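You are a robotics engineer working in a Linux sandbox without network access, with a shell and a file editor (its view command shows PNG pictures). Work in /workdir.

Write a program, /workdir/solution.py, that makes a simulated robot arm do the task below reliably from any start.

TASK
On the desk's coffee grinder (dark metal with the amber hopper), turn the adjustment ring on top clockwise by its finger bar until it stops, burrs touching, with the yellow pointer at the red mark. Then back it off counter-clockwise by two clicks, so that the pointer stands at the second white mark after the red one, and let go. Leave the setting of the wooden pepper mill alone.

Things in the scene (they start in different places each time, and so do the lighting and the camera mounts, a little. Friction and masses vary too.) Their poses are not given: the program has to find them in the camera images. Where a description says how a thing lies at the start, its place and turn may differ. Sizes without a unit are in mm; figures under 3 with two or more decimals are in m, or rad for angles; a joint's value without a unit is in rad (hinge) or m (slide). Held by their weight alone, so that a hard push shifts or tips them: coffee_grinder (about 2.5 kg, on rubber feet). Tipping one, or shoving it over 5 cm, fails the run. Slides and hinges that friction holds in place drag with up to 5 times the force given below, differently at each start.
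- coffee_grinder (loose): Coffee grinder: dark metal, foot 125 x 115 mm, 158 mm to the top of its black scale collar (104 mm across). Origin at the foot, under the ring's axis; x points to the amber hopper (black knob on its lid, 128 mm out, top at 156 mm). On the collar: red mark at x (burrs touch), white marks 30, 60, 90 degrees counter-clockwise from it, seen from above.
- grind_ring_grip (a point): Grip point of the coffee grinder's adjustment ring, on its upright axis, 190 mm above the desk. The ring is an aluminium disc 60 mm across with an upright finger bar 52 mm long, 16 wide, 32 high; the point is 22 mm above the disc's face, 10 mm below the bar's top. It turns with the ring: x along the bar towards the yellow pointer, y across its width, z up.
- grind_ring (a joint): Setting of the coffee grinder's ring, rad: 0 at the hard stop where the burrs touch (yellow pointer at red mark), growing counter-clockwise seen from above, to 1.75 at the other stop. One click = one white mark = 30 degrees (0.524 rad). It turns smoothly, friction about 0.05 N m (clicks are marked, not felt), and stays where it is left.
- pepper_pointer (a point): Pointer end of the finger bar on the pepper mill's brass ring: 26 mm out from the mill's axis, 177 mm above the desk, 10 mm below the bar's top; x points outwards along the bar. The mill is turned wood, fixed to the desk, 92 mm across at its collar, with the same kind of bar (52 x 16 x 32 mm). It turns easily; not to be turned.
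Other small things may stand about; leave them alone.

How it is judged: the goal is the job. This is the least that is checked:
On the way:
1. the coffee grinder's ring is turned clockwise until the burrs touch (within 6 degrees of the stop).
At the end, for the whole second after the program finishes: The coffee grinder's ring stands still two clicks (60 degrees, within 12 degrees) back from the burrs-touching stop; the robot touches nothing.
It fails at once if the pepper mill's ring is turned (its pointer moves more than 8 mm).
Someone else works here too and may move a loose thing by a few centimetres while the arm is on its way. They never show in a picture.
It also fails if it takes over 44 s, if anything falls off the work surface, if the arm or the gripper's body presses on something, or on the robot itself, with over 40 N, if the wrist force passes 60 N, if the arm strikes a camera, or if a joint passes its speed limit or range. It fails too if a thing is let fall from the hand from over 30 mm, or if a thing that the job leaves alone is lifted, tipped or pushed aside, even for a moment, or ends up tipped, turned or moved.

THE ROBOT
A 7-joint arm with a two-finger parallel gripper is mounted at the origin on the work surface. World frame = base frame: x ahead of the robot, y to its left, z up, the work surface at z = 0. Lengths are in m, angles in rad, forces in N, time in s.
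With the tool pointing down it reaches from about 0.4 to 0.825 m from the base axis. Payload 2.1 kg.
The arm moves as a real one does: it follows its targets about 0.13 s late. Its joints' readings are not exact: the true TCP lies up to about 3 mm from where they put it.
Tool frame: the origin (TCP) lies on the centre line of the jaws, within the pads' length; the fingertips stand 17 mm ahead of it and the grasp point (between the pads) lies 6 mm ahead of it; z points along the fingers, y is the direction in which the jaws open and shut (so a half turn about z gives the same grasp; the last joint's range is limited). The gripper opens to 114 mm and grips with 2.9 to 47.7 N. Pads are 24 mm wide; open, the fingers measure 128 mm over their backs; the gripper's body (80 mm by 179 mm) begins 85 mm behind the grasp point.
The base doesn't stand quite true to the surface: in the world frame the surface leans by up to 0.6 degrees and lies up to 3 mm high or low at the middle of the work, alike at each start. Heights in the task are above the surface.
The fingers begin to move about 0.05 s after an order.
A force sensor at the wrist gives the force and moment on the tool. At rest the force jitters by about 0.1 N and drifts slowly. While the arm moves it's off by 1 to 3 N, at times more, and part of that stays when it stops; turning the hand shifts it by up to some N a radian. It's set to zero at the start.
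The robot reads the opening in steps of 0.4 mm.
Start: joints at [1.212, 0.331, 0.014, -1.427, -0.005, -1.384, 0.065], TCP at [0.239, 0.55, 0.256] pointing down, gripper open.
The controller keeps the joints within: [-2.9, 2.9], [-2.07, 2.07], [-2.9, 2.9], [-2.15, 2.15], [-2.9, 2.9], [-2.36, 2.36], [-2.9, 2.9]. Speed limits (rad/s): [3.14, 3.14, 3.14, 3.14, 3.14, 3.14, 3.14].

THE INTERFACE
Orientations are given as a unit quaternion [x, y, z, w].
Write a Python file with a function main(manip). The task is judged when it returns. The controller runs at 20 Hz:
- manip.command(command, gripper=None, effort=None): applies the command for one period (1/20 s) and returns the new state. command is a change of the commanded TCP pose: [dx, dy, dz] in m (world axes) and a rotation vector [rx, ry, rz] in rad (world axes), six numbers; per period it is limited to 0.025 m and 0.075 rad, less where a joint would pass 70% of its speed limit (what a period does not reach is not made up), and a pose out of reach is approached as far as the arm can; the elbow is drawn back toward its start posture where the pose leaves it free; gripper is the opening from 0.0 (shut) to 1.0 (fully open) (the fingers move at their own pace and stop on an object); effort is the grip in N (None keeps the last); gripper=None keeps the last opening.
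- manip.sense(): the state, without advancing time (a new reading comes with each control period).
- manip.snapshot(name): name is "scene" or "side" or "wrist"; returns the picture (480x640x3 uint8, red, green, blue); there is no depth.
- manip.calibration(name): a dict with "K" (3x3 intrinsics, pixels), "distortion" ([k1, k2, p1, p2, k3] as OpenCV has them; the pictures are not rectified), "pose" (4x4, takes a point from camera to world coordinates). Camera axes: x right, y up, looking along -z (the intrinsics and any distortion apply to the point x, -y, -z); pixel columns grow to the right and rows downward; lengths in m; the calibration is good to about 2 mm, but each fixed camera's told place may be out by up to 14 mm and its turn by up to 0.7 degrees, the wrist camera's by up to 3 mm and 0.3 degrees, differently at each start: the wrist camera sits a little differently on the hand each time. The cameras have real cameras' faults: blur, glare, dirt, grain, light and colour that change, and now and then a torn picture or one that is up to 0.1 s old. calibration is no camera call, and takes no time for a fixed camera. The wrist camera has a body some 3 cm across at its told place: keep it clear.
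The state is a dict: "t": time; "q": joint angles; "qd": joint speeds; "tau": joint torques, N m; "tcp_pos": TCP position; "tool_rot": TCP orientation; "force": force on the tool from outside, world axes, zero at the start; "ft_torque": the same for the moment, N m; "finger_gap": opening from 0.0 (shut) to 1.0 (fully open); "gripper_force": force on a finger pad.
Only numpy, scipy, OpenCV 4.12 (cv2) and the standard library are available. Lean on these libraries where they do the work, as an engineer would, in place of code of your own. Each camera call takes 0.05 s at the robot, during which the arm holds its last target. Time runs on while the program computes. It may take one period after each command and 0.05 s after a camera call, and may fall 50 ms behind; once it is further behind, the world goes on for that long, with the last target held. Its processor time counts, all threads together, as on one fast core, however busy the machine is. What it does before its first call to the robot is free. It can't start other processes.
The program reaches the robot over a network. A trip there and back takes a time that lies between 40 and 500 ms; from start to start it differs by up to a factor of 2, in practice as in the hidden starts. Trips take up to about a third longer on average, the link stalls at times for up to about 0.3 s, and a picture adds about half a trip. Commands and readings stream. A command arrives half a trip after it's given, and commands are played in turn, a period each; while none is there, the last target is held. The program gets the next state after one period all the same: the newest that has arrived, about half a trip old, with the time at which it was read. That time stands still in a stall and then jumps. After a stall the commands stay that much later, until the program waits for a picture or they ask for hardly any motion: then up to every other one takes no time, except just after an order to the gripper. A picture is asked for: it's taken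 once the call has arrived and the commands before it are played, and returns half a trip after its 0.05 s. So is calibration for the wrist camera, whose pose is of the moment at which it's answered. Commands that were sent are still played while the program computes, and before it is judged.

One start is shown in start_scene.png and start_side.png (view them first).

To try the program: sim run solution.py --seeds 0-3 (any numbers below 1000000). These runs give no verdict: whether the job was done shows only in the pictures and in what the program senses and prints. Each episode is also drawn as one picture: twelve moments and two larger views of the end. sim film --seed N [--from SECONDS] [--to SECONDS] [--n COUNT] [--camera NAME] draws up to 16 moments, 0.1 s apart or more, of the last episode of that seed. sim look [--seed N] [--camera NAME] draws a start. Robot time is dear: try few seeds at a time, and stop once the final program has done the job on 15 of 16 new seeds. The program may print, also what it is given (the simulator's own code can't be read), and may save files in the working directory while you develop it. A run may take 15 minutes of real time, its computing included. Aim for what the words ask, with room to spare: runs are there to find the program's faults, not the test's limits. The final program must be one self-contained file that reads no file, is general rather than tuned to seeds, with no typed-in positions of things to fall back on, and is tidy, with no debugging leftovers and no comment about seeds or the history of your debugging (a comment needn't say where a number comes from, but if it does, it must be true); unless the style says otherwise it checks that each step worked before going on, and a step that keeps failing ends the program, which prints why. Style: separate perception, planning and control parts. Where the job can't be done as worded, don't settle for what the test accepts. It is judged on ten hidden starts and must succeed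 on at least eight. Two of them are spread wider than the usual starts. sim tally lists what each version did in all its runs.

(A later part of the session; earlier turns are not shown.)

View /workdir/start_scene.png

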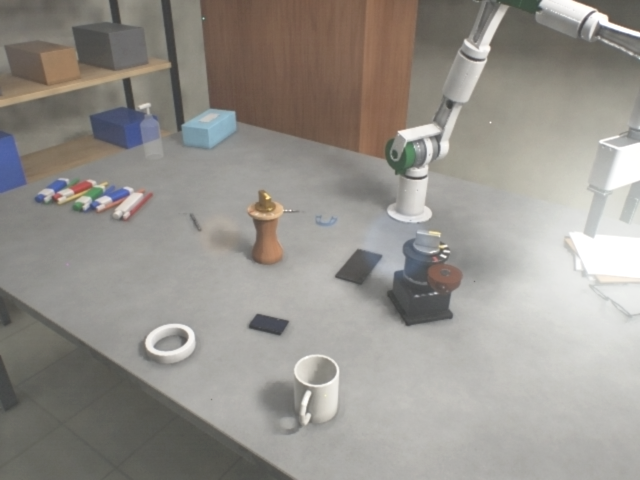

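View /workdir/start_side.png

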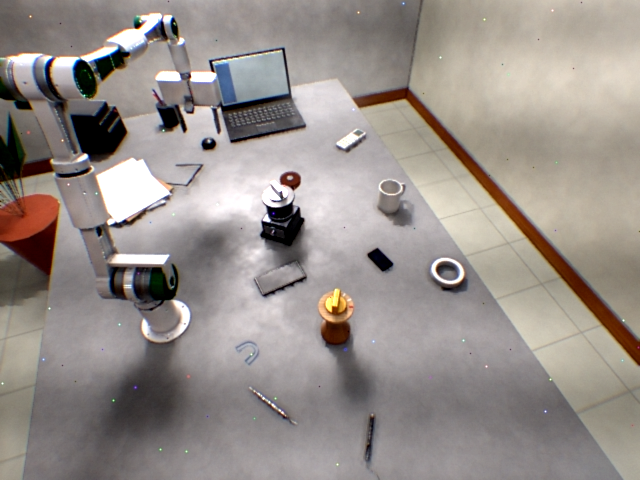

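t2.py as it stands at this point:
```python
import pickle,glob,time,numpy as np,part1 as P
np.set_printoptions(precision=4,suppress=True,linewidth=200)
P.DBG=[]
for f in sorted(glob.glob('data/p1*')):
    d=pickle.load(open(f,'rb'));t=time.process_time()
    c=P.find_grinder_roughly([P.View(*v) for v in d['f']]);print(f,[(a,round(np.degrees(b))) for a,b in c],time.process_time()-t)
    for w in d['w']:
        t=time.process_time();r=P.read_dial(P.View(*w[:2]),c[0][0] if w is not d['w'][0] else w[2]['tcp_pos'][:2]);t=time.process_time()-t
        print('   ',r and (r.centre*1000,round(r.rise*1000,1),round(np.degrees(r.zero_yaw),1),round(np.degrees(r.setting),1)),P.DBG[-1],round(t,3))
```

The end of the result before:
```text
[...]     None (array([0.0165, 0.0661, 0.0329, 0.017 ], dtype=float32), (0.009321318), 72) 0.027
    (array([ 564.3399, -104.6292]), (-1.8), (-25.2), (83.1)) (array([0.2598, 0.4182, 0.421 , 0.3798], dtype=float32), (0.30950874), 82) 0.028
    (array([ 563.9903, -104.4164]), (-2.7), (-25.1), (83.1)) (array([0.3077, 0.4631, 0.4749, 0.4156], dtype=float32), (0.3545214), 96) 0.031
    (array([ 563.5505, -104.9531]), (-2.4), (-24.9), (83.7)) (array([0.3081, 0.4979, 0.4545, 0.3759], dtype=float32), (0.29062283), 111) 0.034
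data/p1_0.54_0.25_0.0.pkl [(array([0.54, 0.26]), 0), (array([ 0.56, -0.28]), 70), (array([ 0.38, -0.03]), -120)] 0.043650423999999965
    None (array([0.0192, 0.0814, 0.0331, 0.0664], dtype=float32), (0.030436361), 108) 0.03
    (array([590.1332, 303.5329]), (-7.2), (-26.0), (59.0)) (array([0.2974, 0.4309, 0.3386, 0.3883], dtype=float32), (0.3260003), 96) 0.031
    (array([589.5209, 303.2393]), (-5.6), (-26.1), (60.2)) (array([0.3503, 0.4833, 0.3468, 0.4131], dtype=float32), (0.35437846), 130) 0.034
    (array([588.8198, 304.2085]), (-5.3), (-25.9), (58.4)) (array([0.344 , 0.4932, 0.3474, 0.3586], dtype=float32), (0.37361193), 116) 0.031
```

```bash
cd /workdir; cat > t3.py <<'E'
import pickle,glob,cv2,numpy as np,part1 as P
rows=[]
for f in sorted(glob.glob('data/p1*')):
    d=pickle.load(open(f,'rb'));w=d['w'][2]
    r=P.read_dial(P.View(*w[:2]),w[2]['tcp_pos'][:2]);row=[]
    for v in d['f']:
        V=P.View(*v);pts=np.array([[*r.centre,0],[*r.centre,.2],[*(r.centre+.128*P.heading(r.zero_yaw)),.156]])
        uv=V.pixels(pts).astype(int);im=v[0].copy()
        for p in uv:cv2.circle(im,tuple(map(int,p)),2,(0,255,0),-1)
        dk,am=P.dark_and_amber(V);x,y=uv.mean(0).astype(int)
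        m=(np.dstack([am,dk,dk*0])*255).astype(np.uint8)
        row+=[cv2.resize(i[y-75:y+75,x-75:x+75],(300,300)) for i in (im,m)]
    rows.append(np.vstack(row))
cv2.imwrite('a.png',np.hstack(rows)[...,::-1])
E
python3 t3.py
```

View /workdir/a.png

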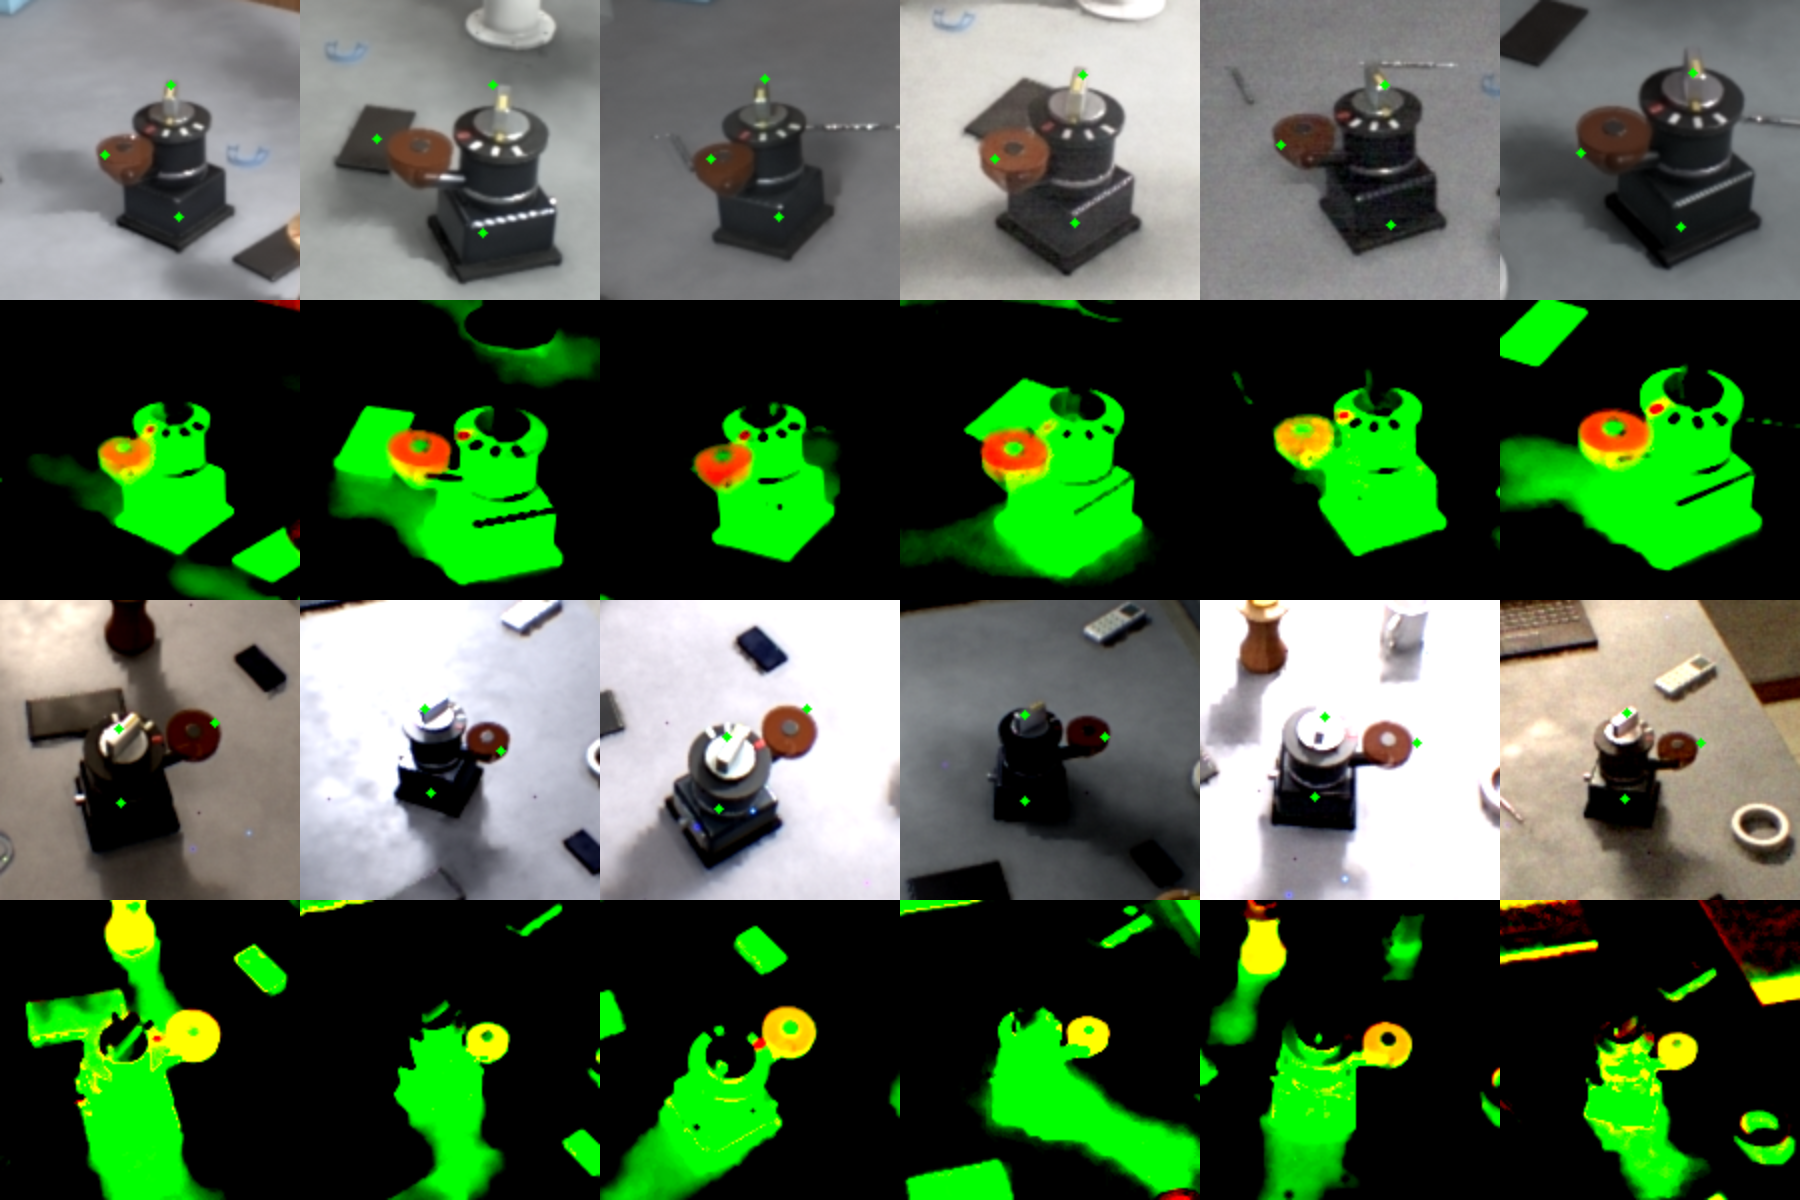

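```bash
cd /workdir; sed -i 's/^HOPPER_OUT, HOPPER_Z = .*/HOPPER_OUT, HOPPER_Z = 0.092, 0.140   # middle of the hopper/' part1.py; python3 t2.py | sed 's/np.float..//g' | grep data
cat > part2.py <<'E'


def same_reading(a, b):
    return (np.linalg.norm(a.centre - b.centre) < 0.002
            and abs(wrap(a.zero_yaw - b.zero_yaw)) < 0.04 and abs(a.setting - b.setting) < 0.06)


def mean_reading(a, b):
    return Dial((a.centre + b.centre) / 2, (a.rise + b.rise) / 2,
                a.zero_yaw + wrap(b.zero_yaw - a.zero_yaw) / 2, (a.setting + b.setting) / 2)


def camera_offset(centre_a, yaw_a, centre_b, yaw_b):
    """The wrist camera's mounting error, from one point seen at two yaws of the hand.

    The error turns with the hand: seen = true + turn_matrix(yaw) @ offset.
    """
    return np.linalg.solve(turn_matrix(yaw_a) - turn_matrix(yaw_b), centre_a - centre_b)


# --------------------------------------------------------------------------
# Planning
# --------------------------------------------------------------------------

TARGET_SETTING = 2 * CLICK
SURVEY_Z = 0.31          # TCP height for travelling and for the first look
HOVER_Z = 0.25           # fingertips some 3 cm above the bar
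GRASP_AHEAD = 0.006      # grasp point ahead of the TCP
WRIST_SWING = 2.45       # hand yaw to either side of the arm's own direction, at most


def azimuth(xy):
    return np.arctan2(xy[1], xy[0])


def hand_yaw_near(yaw, reference):
    """The yaw nearest to `reference` that puts the jaws as `yaw` does."""
    return reference + wrap(2 * (yaw - reference)) / 2


def survey_pose(centre, hopper_yaw):
    """A pose from which the wrist camera has the grinder in the middle of its picture."""
    out = azimuth(centre)
    yaw = out + np.clip(wrap(hopper_yaw + RING_TRAVEL / 2 - out), -1.3, 1.3)
    xy = centre - 0.01 * heading(yaw)
    return np.r_[heading(azimuth(xy)) * np.clip(np.linalg.norm(xy), 0.36, 0.76), SURVEY_Z], yaw


def grasp_yaw(dial):
    """Hand yaw on the bar: camera on the pointer's side if the wrist can then do both turns."""
    out = azimuth(dial.centre)
    low, high = -0.2, max(dial.setting, TARGET_SETTING) + 0.1
    middle = dial.zero_yaw + (low + high) / 2
    yaw = out + wrap(middle - out)
    if abs(yaw - out) + (high - low) / 2 > WRIST_SWING:
        yaw = hand_yaw_near(yaw, out)
    return yaw - (low + high) / 2 + dial.setting


def second_look_yaw(dial):
    """A hand yaw well away from the grasp's, towards the middle of the wrist's range."""
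    yaw = grasp_yaw(dial)
    return yaw - np.copysign(1.2, yaw - azimuth(dial.centre))


def hover_point(dial):
    return np.r_[dial.centre, HOVER_Z]


def grasp_point(dial):
    return np.r_[dial.centre, GRIP_Z + GRASP_AHEAD - 0.002 + np.clip(dial.rise, -0.007, 0.007)]


def path(start, start_yaw, goal, goal_yaw, speed, turn_rate):
    """Points and yaws, one a period, on a smooth arc round the robot's base."""
    ends = np.array([[np.hypot(*p[:2]), azimuth(p), p[2], yaw]
                     for p, yaw in ((start, start_yaw), (goal, goal_yaw))])
    distance = np.linalg.norm(goal - start)
    seconds = max(distance / speed, abs(goal_yaw - start_yaw) / turn_rate, 0.15) * np.pi / 2
    share = (1 - np.cos(np.linspace(0, np.pi, int(np.ceil(seconds / PERIOD)) + 1)[1:])) / 2
    return [(np.r_[radius * heading(angle), z], yaw)
            for radius, angle, z, yaw in ends[0] + share[:, None] * (ends[1] - ends[0])]


# --------------------------------------------------------------------------
# Control
# --------------------------------------------------------------------------

PERIOD = 0.05
FULL_OPENING = 0.114


def pointing_down(yaw):
    return Rotation.from_euler("xz", [np.pi, yaw])


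class Arm:
    """Moves the hand, pointing down, and keeps track of the pose it has commanded."""

    def __init__(self, manip):
        self.manip = manip
        self.state = manip.sense()
        self.target = np.array(self.state["tcp_pos"], float)
        self.target_rotation = Rotation.from_quat(self.state["tool_rot"])
        self.target_yaw = azimuth(self.target_rotation.apply([1, 0, 0]))

    @property
    def time(self):
        return self.state["t"]

    @property
    def position(self):
        return np.asarray(self.state["tcp_pos"])

    @property
    def yaw(self):
        measured = azimuth(Rotation.from_quat(self.state["tool_rot"]).apply([1, 0, 0]))
        return self.target_yaw + wrap(measured - self.target_yaw)

    @property
    def gap(self):
        return self.state["finger_gap"] * FULL_OPENING

    @property
    def wrench(self):
        """Force on the hand, and the moment about the vertical."""
        return np.r_[self.state["force"], self.state["ft_torque"][2]]

    def step(self, point, yaw, **gripper):
        rotation = pointing_down(yaw)
        command = np.r_[point - self.target, (rotation * self.target_rotation.inv()).as_rotvec()]
        self.state = self.manip.command(command, **gripper)
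        self.target, self.target_rotation, self.target_yaw = np.array(point), rotation, yaw

    def hold(self, periods=1, **gripper):
        for _ in range(periods):
            self.step(self.target, self.target_yaw, **gripper)

    def settle(self):
        """Wait until all commands are played and the readings show the arm at rest."""
        self.manip.calibration("wrist")   # answered only after the commands before it
        for _ in range(40):
            before, position, yaw = self.time, self.position, self.yaw
            self.hold()
            if (0 < self.time - before < 2.5 * PERIOD and abs(self.yaw - yaw) < 0.002
                    and np.linalg.norm(self.position - position) < 0.0003):
                return

    def move(self, goal, yaw, speed=0.25, turn_rate=0.9, force_limit=15.0):
        """Go to a pose; False if the hand met something on the way."""
        start, free = self.target, self.wrench[:3]
        for point, point_yaw in path(start, self.target_yaw, goal, yaw, speed, turn_rate):
            self.step(point, point_yaw)
            if np.linalg.norm(self.wrench[:3] - free) > force_limit:
                return False
        self.settle()
        return np.linalg.norm(self.wrench[:3] - free) < force_limit

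    def trim(self, goal, yaw):
        """Take out what the readings show to be left between the hand and a nearby pose."""
        self.move(self.target + goal - self.position, self.target_yaw + yaw - self.yaw, speed=0.08)

    def mean_wrench(self, periods=4):
        samples = []
        for _ in range(periods):
            self.hold()
            samples.append(self.wrench)
        return np.mean(samples, axis=0)

    def set_gripper(self, opening, effort):
        """Order the fingers and wait until they have stopped."""
        self.hold(2, gripper=opening, effort=effort)
        self.settle()
        for _ in range(30):
            before, gap = self.time, self.gap
            self.hold(2)
            if self.time > before and abs(self.gap - gap) < 0.0005:
                return

    def view(self, camera):
        return View(self.manip.snapshot(camera), self.manip.calibration(camera))
E
cat > part3.py <<'E'
def main(m):
    import pickle
    np.set_printoptions(precision=3,suppress=True,linewidth=200)
    arm=Arm(m);W=[]
    def look(near):
        v=arm.view('wrist');W.append(v.__dict__);d=read_dial(v,near);print('look',round(arm.time,2),d.centre*1000,d.rise*1000,np.degrees([d.zero_yaw,d.setting]),arm.position*1000,arm.yaw);return d
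    c,y=find_grinder_roughly([arm.view('scene'),arm.view('side')])[0]
    arm.move(*survey_pose(c,y));d=look(c)
    arm.move(hover_point(d),second_look_yaw(d));a=look(d.centre);ya=arm.yaw
    arm.move(hover_point(a),grasp_yaw(a));b=look(d.centre);yb=arm.yaw
    off=camera_offset(a.centre,ya,b.centre,yb);print('off',off*1000)
    b.centre=b.centre-turn_matrix(yb)@off
    arm.move(grasp_point(b),grasp_yaw(b),speed=.1);b=look(b.centre);b.centre=b.centre-turn_matrix(arm.yaw)@off
    arm.trim(grasp_point(b),grasp_yaw(b));print(arm.position-grasp_point(b))
    w0=arm.mean_wrench();print('w0',w0)
    def log(tag):print(tag,round(arm.time,2),np.round(np.degrees([arm.target_yaw-y0,arm.yaw-y0]),1),(arm.position-grasp_point(b))*1000,arm.wrench-w0,round(arm.gap*1000,1),round(arm.state['gripper_force'],1))
    y0=grasp_yaw(b)-b.setting
    arm.hold(1,gripper=0,effort=8)
    for i in range(15):arm.hold(2);log('close')
    arm.hold(1,gripper=0,effort=25)
    for i in range(3):arm.hold(2);log('firm')
    for dx in (.001,-.001,-.001,.001):
        arm.step(arm.target+np.r_[heading(arm.yaw+np.pi/2)*dx,0],arm.target_yaw);arm.hold(8);log('stiff')
    i=0
    while arm.target_yaw>y0-.14 and arm.wrench[3]-w0[3]<.6:
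        arm.step(arm.target,arm.target_yaw-(.025 if arm.target_yaw>y0+.15 else .008));i+=1
        if i%2:log('cw')
    arm.hold(8);log('stop')
    for p,yy in path(arm.target,arm.target_yaw,arm.target,y0+TARGET_SETTING,.1,.7):
        arm.step(p,yy);i+=1
        if i%4==0:log('ccw')
    arm.settle();log('end')
    arm.set_gripper(1,25);log('open');look(b.centre)
    arm.move(hover_point(b),arm.target_yaw);look(b.centre)
E
cat part1.py part2.py part3.py > probe2.py; sim run probe2.py --seeds 2,5
```

```text
data/p1_0.37_-0.20_0.3.pkl [(array([ 0.41, -0.18]), 10), (array([0.5 , 0.04]), 90), (array([0.86, 0.15]), -130)] 0.04624464499999992
data/p1_0.46_0.19_-0.2.pkl [(array([0.51, 0.23]), -40), (array([ 0.51, -0.26]), 90), (array([0.69, 0.01]), -130)] 0.04679177600000006
data/p1_0.49_-0.24_0.0.pkl [(array([ 0.51, -0.26]), 20), (array([ 0.64, -0.17]), -130), (array([0.53, 0.16]), 60)] 0.044884833999999874
data/p1_0.50_0.18_0.0.pkl [(array([0.53, 0.2 ]), -10), (array([ 0.69, -0.18]), -160), (array([0.71, 0.01]), -60)] 0.04265251300000017
data/p1_0.52_-0.13_-0.2.pkl [(array([ 0.55, -0.15]), 0), (array([0.52, 0.07]), 60), (array([ 0.37, -0.01]), -130)] 0.04247338299999992
data/p1_0.54_0.25_0.0.pkl [(array([0.58, 0.28]), -20), (array([ 0.56, -0.26]), 70), (array([ 0.37, -0.03]), -80)] 0.04463247399999992
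seed 2: ran (25.17 s, 0.05 s of it while the program computed)
  peaks (forces smoothed over 0.04 s; joint_speed as a share of its limit): {'wrist_N': 5.63, 'joint_speed': 0.28}
  printed:
    look 3.37 [484.986 222.758] -6.705006270428958 [-40.817  64.744] [500.973 227.07  310.797] 0.17632443288836086
    look 6.34 [491.687 220.298] -4.670820919458761 [-40.98   63.598] [485.409 221.151 250.277] 1.6174106126382115
    look 8.92 [486.07  222.322] -5.366447755426225 [-40.859  64.744] [491.386 218.436 250.174] 0.3927198414825861
    off [-5.068 -1.132]
    look 10.42 [485.884 221.764] -4.373695973746707 [-40.827  64.744] [490.714 223.761 189.056] 0.4161848961414979
    [ 0.     0.    -0.001]
    w0 [-0.132 -0.628  0.138 -0.009]
    close 11.36 [64.8 64.7] [ 0.055 -0.019 -1.072] [-0.059 -0.325 -0.18   0.005] 112.6 0.0
    close 11.46 [64.8 64.7] [ 0.034 -0.023 -0.766] [-0.027  0.042  0.054 -0.   ] 101.6 0.0
    close 11.57 [64.8 64.7] [ 0.018 -0.012 -0.505] [-0.052 -0.157 -0.233  0.002] 87.1 0.0
    close 11.67 [64.8 64.7] [ 0.027 -0.023 -0.373] [ 0.033 -0.005 -0.197  0.002] 73.4 0.0
    close 11.77 [64.8 64.7] [ 0.026 -0.026 -0.302] [ 0.036  0.096 -0.043  0.009] 60.1 0.0
    close 11.87 [64.8 64.7] [ 0.015 -0.003 -0.277] [ 0.281  0.052 -0.1    0.003] 46.4 0.0
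    close 11.97 [64.8 64.7] [-0.004 -0.01  -0.281] [ 0.098  0.007 -0.043  0.008] 33.1 0.0
    close 12.07 [64.8 64.7] [ 0.006 -0.021 -0.27 ] [ 0.138 -0.098 -0.146 -0.002] 19.4 0.0
    close 12.17 [64.8 64.7] [ 0.068 -0.13  -0.251] [ 0.1    0.411 -0.345 -0.045] 16.0 8.0
    close 12.27 [64.8 64.7] [ 0.058 -0.11  -0.246] [ 0.179  0.075  0.004 -0.05 ] 16.0 8.0
    close 12.37 [64.8 64.7] [ 0.052 -0.093 -0.251] [-0.005  0.134 -0.188 -0.05 ] 16.0 8.0
    close 12.47 [64.8 64.7] [ 0.04  -0.09  -0.271] [ 0.095 -0.062 -0.142 -0.056] 16.0 8.0
    close 12.57 [64.8 64.7] [ 0.056 -0.091 -0.265] [ 0.234 -0.015 -0.247 -0.062] 16.0 8.0
    close 12.67 [64.8 64.7] [ 0.051 -0.104 -0.267] [-0.013 -0.05  -0.2   -0.06 ] 16.0 8.0
    close 12.77 [64.8 64.7] [ 0.041 -0.118 -0.253] [ 0.15   0.045 -0.069 -0.064] 16.0 8.0
    firm 12.92 [64.8 64.7] [ 0.043 -0.111 -0.273] [ 0.104 -0.019 -0.082 -0.071] 16.0 25.0
    firm 13.02 [64.8 64.7] [ 0.055 -0.109 -0.259] [ 0.185 -0.191 -0.097 -0.068] 16.0 25.0
    firm 13.12 [64.8 64.7] [ 0.049 -0.11  -0.271] [ 0.179 -0.037 -0.186 -0.069] 16.0 25.0
    stiff 13.57 [64.8 64.7] [ 0.007 -0.038 -0.269] [ 0.405 -0.861 -0.366 -0.065] 16.0 25.0
    stiff 14.02 [64.8 64.7] [ 0.044 -0.069 -0.239] [ 0.504 -1.026 -0.338 -0.057] 16.0 25.0
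    stiff 14.47 [64.8 64.7] [ 0.081 -0.129 -0.256] [ 0.197 -0.062 -0.347 -0.062] 16.0 25.0
    stiff 14.92 [64.8 64.8] [ 0.036 -0.086 -0.26 ] [ 0.467 -0.327 -0.341 -0.073] 16.0 25.0
    cw 14.97 [63.4 64.8] [ 0.034 -0.091 -0.252] [ 0.538 -0.392 -0.277 -0.075] 16.0 25.0
    cw 15.07 [60.5 64.7] [ 0.054 -0.106 -0.248] [ 0.488 -0.267 -0.092  0.014] 16.0 25.0
    cw 15.17 [57.6 63.2] [ 0.007 -0.084 -0.246] [ 0.374  0.119 -1.19   0.11 ] 16.0 25.0
    cw 15.26 [54.8 60.8] [-0.048 -0.124 -0.24 ] [ 0.85   0.604 -2.919  0.11 ] 16.0 25.0
    cw 15.37 [51.9 57.8] [-0.08  -0.15  -0.171] [ 2.357  1.228 -3.973  0.113] 16.0 25.0
    cw 15.47 [49.  54.9] [-0.132 -0.187 -0.214] [ 2.895  0.551 -3.85   0.111] 16.0 25.0
    cw 15.57 [46.2 52.1] [-0.151 -0.207 -0.22 ] [ 3.424  1.447 -2.321  0.106] 16.0 25.0
    cw 15.67 [43.3 49.2] [-0.198 -0.193 -0.226] [ 4.556  1.662 -2.956  0.113] 16.0 25.0
    cw 15.77 [40.4 46.3] [-0.176 -0.19  -0.229] [ 4.114  2.176 -2.184  0.112] 16.0 25.0
    cw 15.86 [37.6 43.7] [-0.173 -0.184 -0.228] [ 4.065  1.181 -2.413  0.109] 16.0 25.0
    cw 15.97 [34.7 40.6] [-0.174 -0.173 -0.224] [ 4.513  0.392 -2.893  0.108] 16.0 25.0
    cw 16.07 [31.8 37.7] [-0.161 -0.205 -0.207] [ 4.141  1.51  -3.143  0.112] 16.0 25.0
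    cw 16.17 [29.  34.9] [-0.153 -0.167 -0.211] [ 3.297  1.023 -3.459  0.113] 16.0 25.0
    cw 16.27 [26.1 32. ] [-0.144 -0.193 -0.214] [ 3.986  0.861 -3.166  0.106] 16.0 25.0
    cw 16.37 [23.2 29.1] [-0.153 -0.177 -0.246] [ 3.846  0.762 -2.507  0.11 ] 16.0 25.0
    cw 16.47 [20.4 26.3] [-0.13  -0.156 -0.225] [ 3.803  0.001 -3.329  0.115] 16.0 25.0
    cw 16.57 [17.5 23.4] [-0.129 -0.2   -0.217] [ 3.685  0.216 -2.858  0.104] 16.0 25.0
    cw 16.67 [14.6 20.5] [-0.133 -0.172 -0.23 ] [ 3.503  1.182 -4.147  0.114] 16.0 25.0
    cw 16.77 [11.8 17.7] [-0.128 -0.153 -0.213] [ 2.837  0.444 -2.962  0.111] 16.0 25.0
    cw 16.79 [ 8.9 17. ] [-0.116 -0.163 -0.219] [ 3.23   0.543 -3.378  0.112] 16.0 25.0
    cw 16.97 [ 7.  12.3] [-0.122 -0.165 -0.23 ] [ 4.09   0.784 -3.363  0.11 ] 16.0 25.0
    cw 17.07 [ 6.1 10.6] [-0.073 -0.17  -0.217] [ 3.323  1.682 -3.366  0.11 ] 16.0 25.0
    cw 17.17 [5.2 8.7] [-0.059 -0.128 -0.242] [ 1.629  0.568 -2.639  0.111] 16.0 25.0
    cw 17.26 [4.3 7.3] [-0.03  -0.151 -0.232] [ 2.878  1.042 -2.998  0.11 ] 16.0 25.0
    cw 17.36 [3.4 6.1] [ 0.    -0.109 -0.229] [ 2.498  1.386 -2.881  0.111] 16.0 25.0
    cw 17.47 [2.4 5. ] [ 0.012 -0.096 -0.22 ] [ 2.495  0.521 -3.927  0.108] 16.0 25.0
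    cw 17.57 [1.5 4. ] [ 0.034 -0.103 -0.204] [ 3.02   0.78  -3.191  0.115] 16.0 25.0
    cw 17.67 [0.6 3.1] [ 0.034 -0.07  -0.221] [ 2.377  0.407 -3.111  0.116] 16.0 25.0
    cw 17.77 [-0.3  2.2] [ 0.034 -0.054 -0.242] [ 2.195  0.162 -3.086  0.108] 16.0 25.0
    cw 17.87 [-1.2  1.3] [ 0.04  -0.043 -0.258] [ 2.126  0.424 -1.516  0.112] 16.0 25.0
    cw 17.97 [-2.1  0.4] [ 0.08  -0.052 -0.263] [ 1.741  0.18  -0.978  0.11 ] 16.0 25.0
    cw 18.07 [-3.1 -0.2] [ 0.08  -0.046 -0.28 ] [1.559 0.248 0.144 0.389] 16.0 25.0
    cw 18.17 [-4.  -0.8] [ 0.089 -0.038 -0.283] [1.241 0.209 0.222 0.704] 16.0 25.2
    stop 18.57 [-4.  -3.8] [-0.166  0.326 -0.252] [-0.736 -0.319 -0.72   0.71 ] 16.0 25.4
    ccw 18.72 [-3.4 -3.9] [-0.155  0.315 -0.245] [-0.708 -0.432 -0.237  0.747] 16.0 25.4
    ccw 18.92 [-1.  -3.8] [-0.173  0.272 -0.259] [-0.921 -0.074 -0.188  0.71 ] 16.0 25.4
    ccw 18.97 [ 3.1 -3.7] [-0.16   0.276 -0.237] [-0.858  0.289 -0.334  0.633] 16.0 25.3
    ccw 19.32 [ 8.7 -0.3] [-0.161  0.227 -0.256] [-0.896  0.036  0.441 -0.098] 16.0 25.0
    ccw 19.52 [15.5  4.3] [-0.167  0.207 -0.257] [-1.106 -0.188  0.259 -0.106] 16.0 25.0
    ccw 19.72 [23.1 10.4] [-0.185  0.172 -0.256] [-1.239 -0.672  0.549 -0.102] 16.0 25.0
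    ccw 19.91 [31.  17.2] [-0.194  0.182 -0.238] [-1.966  0.509 -0.175 -0.106] 16.0 24.9
    ccw 20.12 [38.6 25.2] [-0.232  0.168 -0.238] [-0.354  0.624  0.532 -0.104] 16.0 25.0
    ccw 20.32 [45.7 33. ] [-0.253  0.148 -0.242] [-0.273  0.046  0.906 -0.099] 16.0 25.0
    ccw 20.52 [51.7 40.5] [-0.269  0.109 -0.245] [-1.21   0.537 -0.437 -0.109] 16.0 25.0
    ccw 20.72 [56.2 47.1] [-0.273  0.094 -0.255] [ 0.044  1.079  0.15  -0.102] 16.0 25.0
    ccw 20.92 [59.  52.6] [-0.281  0.09  -0.242] [-0.137  0.62   0.99  -0.105] 16.0 25.0
    ccw 21.12 [60.  56.6] [-0.28   0.076 -0.226] [-0.486  0.84   0.825 -0.095] 16.0 25.0
    end 21.48 [60.  59.8] [-0.282  0.103 -0.232] [-0.245  0.528  0.061 -0.105] 16.0 25.0
    open 22.6 [60. 60.] [-0.146 -0.1   -0.365] [-0.041 -0.321 -0.303  0.007] 114.2 0.0
    look 22.6 [485.396 222.477] -4.278217417313019 [-43.158  62.452] [489.917 224.748 189.261] 0.3339637442472698
    look 23.66 [485.739 222.231] -5.0661383118303505 [-43.149  62.452] [490.263 223.353 249.341] 0.3342587183183472
seed 5: ran (28.02 s, 0.11 s of it while the program computed)
  peaks (forces smoothed over 0.04 s; joint_speed as a share of its limit): {'wrist_N': 13.85, 'joint_speed': 0.31}
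  printed:
    look 5.61 [ 563.443 -104.419] -3.3355158258159556 [-24.983  83.652] [ 544.878 -159.083  311.111] 0.8750117114036172
    look 8.33 [ 562.179 -105.257] -2.33659186688298 [-24.803  84.225] [ 563.921 -106.032  248.723] -0.17737834701455568
    look 10.84 [ 563.679 -105.069] -2.246177603895278 [-25.087  83.652] [ 562.596 -106.83   250.188] 1.037626971854904
    off [-0.398 -1.263]
    look 12.17 [ 563.469 -105.103] -1.7992834856610953 [-25.204  83.652] [ 563.194 -105.592  192.193] 1.0217081857229713
    [ 0.    -0.    -0.001]
    w0 [ 0.333 -0.278  0.198  0.009]
    close 13.07 [83.7 83.6] [-0.19  -0.001 -0.84 ] [0.062 0.075 0.096 0.002] 111.1 0.0
    close 13.18 [83.7 83.6] [-0.261 -0.009 -0.821] [-0.031 -0.179 -0.251  0.001] 99.3 0.0
    close 13.28 [83.7 83.6] [-0.329  0.008 -0.813] [ 0.101 -0.086 -0.255  0.003] 84.9 0.0
    close 13.38 [83.7 83.6] [-0.398  0.036 -0.788] [ 0.042 -0.145 -0.194  0.005] 71.2 0.0
    close 13.47 [83.7 83.6] [-0.433  0.046 -0.766] [ 0.138 -0.092  0.003 -0.001] 59.0 0.0
    close 13.58 [83.7 83.6] [-0.518  0.024 -0.757] [ 0.006 -0.044 -0.288 -0.   ] 44.1 0.0
    close 13.68 [83.7 83.6] [-0.57   0.069 -0.728] [ 0.092 -0.219 -0.219 -0.004] 30.8 0.0
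    close 13.78 [83.7 83.6] [-0.605  0.042 -0.719] [-0.641  0.174 -0.092  0.006] 17.1 1.0
    close 13.88 [83.7 83.4] [-0.196 -0.192 -0.723] [ 1.041 -0.634 -1.     0.006] 16.0 8.0
    close 13.97 [83.7 83.4] [-0.199 -0.196 -0.718] [ 1.274 -0.486 -1.291 -0.009] 16.0 8.0
    close 14.08 [83.7 83.4] [-0.211 -0.184 -0.674] [ 1.339 -0.699 -2.414  0.003] 16.0 8.0
    close 14.18 [83.7 83.4] [-0.232 -0.188 -0.65 ] [ 1.558 -0.72  -3.529 -0.009] 16.0 8.0
    close 14.28 [83.7 83.5] [-0.238 -0.165 -0.653] [ 2.044 -0.926 -4.457 -0.035] 16.0 8.0
    close 14.38 [83.7 83.5] [-0.218 -0.177 -0.646] [ 2.019 -0.891 -4.581 -0.059] 16.0 8.0
    close 14.48 [83.7 83.5] [-0.207 -0.175 -0.633] [ 1.935 -1.049 -4.721 -0.068] 16.0 8.0
    firm 14.63 [83.7 83.6] [-0.168 -0.211 -0.625] [ 1.826 -0.944 -5.229 -0.067] 16.0 25.0
    firm 14.72 [83.7 83.6] [-0.162 -0.186 -0.634] [ 1.678 -1.022 -5.413 -0.064] 16.0 25.0
    firm 14.83 [83.7 83.6] [-0.175 -0.193 -0.636] [ 1.644 -1.205 -5.628 -0.067] 16.0 25.0
    stiff 15.26 [83.7 83.6] [-0.169 -0.158 -0.584] [ 1.917 -2.005 -7.033 -0.053] 16.0 25.0
    stiff 15.73 [83.7 83.6] [-0.197 -0.161 -0.603] [ 2.643 -2.13  -7.601 -0.063] 16.0 25.0
    stiff 16.18 [83.7 83.6] [-0.149 -0.18  -0.537] [ 2.096 -2.185 -9.877 -0.037] 16.0 25.0
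    stiff 16.63 [83.7 83.6] [-0.115 -0.122 -0.556] [  1.248  -2.237 -10.292  -0.03 ] 16.0 25.0
    cw 16.68 [82.2 83.6] [-0.098 -0.157 -0.555] [  1.322  -2.343 -10.251  -0.035] 16.0 25.0
    cw 16.78 [79.4 83.6] [-0.116 -0.166 -0.576] [  1.015  -2.292 -10.257   0.009] 16.0 25.0
    cw 16.88 [76.5 82.3] [-0.137 -0.126 -0.516] [  1.423  -2.499 -11.868   0.071] 16.0 25.0
    cw 16.98 [73.7 79.6] [-0.224 -0.11  -0.508] [  3.849  -2.698 -11.312   0.077] 16.0 25.0
    cw 17.07 [70.8 77. ] [-0.255 -0.107 -0.528] [  3.821  -2.721 -11.27    0.063] 16.0 25.0
    cw 17.18 [67.9 73.9] [-0.259 -0.063 -0.532] [  4.133  -2.515 -11.653   0.055] 16.0 24.9
    cw 17.28 [65.1 71.1] [-0.28  -0.07  -0.535] [  3.225  -2.721 -10.4     0.069] 16.0 24.9
    cw 17.38 [62.2 68.5] [-0.294 -0.045 -0.555] [  2.896  -2.6   -10.022   0.062] 16.0 24.9
    cw 17.48 [59.3 65.4] [-0.287 -0.041 -0.531] [  2.664  -3.153 -11.052   0.061] 16.0 24.9
    cw 17.58 [56.5 62.5] [-0.291 -0.011 -0.522] [  2.44   -2.944 -10.759   0.059] 16.0 24.9
    cw 17.68 [53.6 59.6] [-0.303  0.004 -0.554] [  1.844  -2.772 -12.165   0.059] 16.0 24.9
    cw 17.77 [50.7 57. ] [-0.314  0.023 -0.556] [  2.777  -1.952 -12.316   0.064] 16.0 24.9
    cw 17.88 [47.9 53.9] [-0.305  0.024 -0.557] [  3.128  -3.264 -11.802   0.059] 16.0 24.9
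    cw 17.98 [45. 51.] [-0.314  0.046 -0.551] [  3.104  -2.47  -11.818   0.054] 16.0 24.9
    cw 18.08 [42.1 48.2] [-0.313  0.078 -0.548] [  3.614  -2.482 -10.829   0.068] 16.0 24.9
    cw 18.18 [39.3 45.3] [-0.338  0.084 -0.576] [  2.853  -2.434 -10.291   0.055] 16.0 24.9
    cw 18.28 [36.4 42.4] [-0.329  0.106 -0.57 ] [  2.054  -2.519 -11.285   0.06 ] 16.0 24.9
    cw 18.38 [33.5 39.5] [-0.332  0.114 -0.572] [  2.744  -2.662 -10.654   0.055] 16.0 24.9
    cw 18.48 [30.7 36.9] [-0.329  0.13  -0.548] [  3.831  -3.624 -11.001   0.044] 16.0 24.9
    cw 18.57 [27.8 34.1] [-0.314  0.164 -0.554] [  3.552  -2.686 -11.336   0.039] 16.0 24.9
    cw 18.68 [24.9 31.2] [-0.316  0.156 -0.553] [  2.677  -2.522 -11.131   0.063] 16.0 24.9
    cw 18.78 [22.1 28.1] [-0.312  0.18  -0.562] [  3.313  -2.759 -11.104   0.052] 16.0 24.9
    cw 18.88 [19.2 25.2] [-0.306  0.203 -0.544] [  2.198  -2.502 -10.433   0.031] 16.0 24.9
    cw 18.98 [16.4 22.4] [-0.325  0.187 -0.553] [  2.927  -2.391 -10.964   0.042] 16.0 25.0
    cw 19.08 [13.5 19.5] [-0.293  0.263 -0.529] [  2.659  -2.971 -11.19    0.037] 16.0 24.9
    cw 19.18 [10.6 16.6] [-0.31   0.241 -0.559] [  2.377  -1.994 -11.317   0.044] 16.0 24.9
    cw 19.28 [ 7.8 13.8] [-0.304  0.287 -0.597] [  2.973  -2.909 -11.189   0.029] 16.0 24.9
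    cw 19.38 [ 6.8 11.1] [-0.307  0.279 -0.564] [  3.349  -2.627 -11.135   0.024] 16.0 25.0
    cw 19.48 [5.9 8.7] [-0.272  0.307 -0.544] [  2.991  -2.684 -11.023   0.03 ] 16.0 25.0
    cw 19.57 [5.  7.3] [-0.291  0.336 -0.552] [  3.352  -3.022 -11.71    0.024] 16.0 25.0
    cw 19.68 [4.1 6. ] [-0.271  0.334 -0.541] [  3.261  -2.61  -12.316   0.023] 16.0 25.0
    cw 19.77 [3.2 5.1] [-0.262  0.375 -0.532] [  3.621  -2.902 -12.163   0.025] 16.0 25.0
    cw 19.88 [2.3 4.2] [-0.233  0.344 -0.534] [  2.535  -2.759 -11.57    0.038] 16.0 25.0
    cw 19.98 [1.3 3.1] [-0.203  0.348 -0.553] [  2.235  -3.187 -10.696   0.023] 16.0 25.0
    cw 20.08 [0.4 2.2] [-0.184  0.332 -0.581] [ 1.319 -2.99  -9.509  0.025] 16.0 25.0
    cw 20.18 [-0.5  1.3] [-0.149  0.335 -0.57 ] [ 1.5   -2.635 -8.54   0.02 ] 16.0 25.0
    cw 20.28 [-1.4  0.3] [-0.129  0.326 -0.622] [ 0.576 -2.263 -7.765  0.027] 16.0 25.0
    cw 20.38 [-2.3 -0.2] [-0.095  0.374 -0.62 ] [ 0.603 -2.071 -6.302  0.357] 16.0 25.0
    cw 20.48 [-3.2 -1.3] [ 0.018  0.922 -0.641] [ 0.436 -0.776 -6.44   0.293] 16.0 25.0
    cw 20.58 [-4.2 -2.3] [ 0.226  1.409 -0.6  ] [ 0.083 -0.582 -7.734  0.247] 16.0 25.0
    cw 20.68 [-5.1 -3.2] [ 0.503  1.756 -0.563] [-0.469 -0.833 -9.593  0.216] 16.0 25.0
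    cw 20.77 [-6.  -4.1] [ 0.809  2.061 -0.548] [ -0.145  -0.757 -11.367   0.185] 16.0 25.0
    cw 20.88 [-6.9 -4.9] [ 1.024  2.369 -0.525] [  0.557  -0.992 -11.067   0.211] 16.0 25.0
    cw 20.98 [-7.8 -5.9] [ 1.082  2.296 -0.545] [  1.362  -0.139 -11.076   0.248] 16.0 25.0
    stop 21.43 [-8.3 -8.3] [ 0.694  1.316 -0.513] [  2.369   1.378 -12.502   0.211] 16.0 25.0
    ccw 21.63 [-7.4 -8.3] [ 0.652  1.237 -0.501] [  2.897   2.001 -12.917   0.15 ] 16.0 25.0
    ccw 21.83 [-4.7 -7.8] [ 0.351  0.767 -0.462] [  3.746   2.678 -12.898  -0.11 ] 16.0 25.0
    ccw 22.03 [-0.3 -4.8] [-0.787 -1.327 -0.484] [  1.447   0.581 -12.996  -0.121] 16.0 25.0
    ccw 22.23 [ 5.5 -0.4] [-0.798 -1.37  -0.452] [  2.327   1.803 -13.282  -0.122] 16.0 25.0
    ccw 22.43 [12.3  5.4] [-0.828 -1.372 -0.451] [  1.816   1.576 -13.087  -0.117] 16.0 25.0
    ccw 22.62 [19.9 12. ] [-0.862 -1.432 -0.457] [  1.767   0.972 -13.181  -0.113] 16.0 25.0
    ccw 22.83 [27.8 19.8] [-0.875 -1.465 -0.466] [  1.319   0.673 -14.095  -0.103] 16.0 25.0
    ccw 23.02 [35.7 27.4] [-0.905 -1.552 -0.446] [  2.139   1.506 -13.239  -0.095] 16.0 25.0
    ccw 23.23 [42.9 35.5] [-0.898 -1.602 -0.467] [  1.015   1.157 -13.495  -0.095] 16.0 25.0
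    ccw 23.43 [49.3 42.4] [-0.911 -1.659 -0.437] [  2.577   1.172 -13.813  -0.09 ] 16.0 25.0
    ccw 23.63 [54.4 49. ] [-0.889 -1.729 -0.428] [  0.302   1.271 -13.852  -0.093] 16.0 25.0
    ccw 23.82 [57.9 53.8] [-0.881 -1.741 -0.434] [  1.753   1.701 -14.571  -0.071] 16.0 25.0
    ccw 24.03 [59.8 57.6] [-0.873 -1.766 -0.462] [  0.767   0.985 -13.403  -0.075] 16.0 25.0
    end 24.37 [60.  59.8] [-0.833 -1.709 -0.428] [  0.727  -0.008 -13.848  -0.074] 16.0 25.0
    open 25.48 [60. 60.] [-0.354  0.051 -0.605] [ 0.356  0.106 -0.194 -0.009] 114.2 0.0
    look 25.48 [ 562.578 -107.098] -1.750190341771642 [-32.293  67.609] [ 562.245 -104.054  191.596] 0.6067218984151395
    look 26.53 [ 562.62  -106.758] -2.5192435207956887 [-32.256  67.036] [ 562.746 -106.239  249.518] 0.6055979458871272
seed 2 drawn, picture: /workdir/pics/film_9_2.png
seed 5 drawn, picture: /workdir/pics/film_9_5.png
2 run
```

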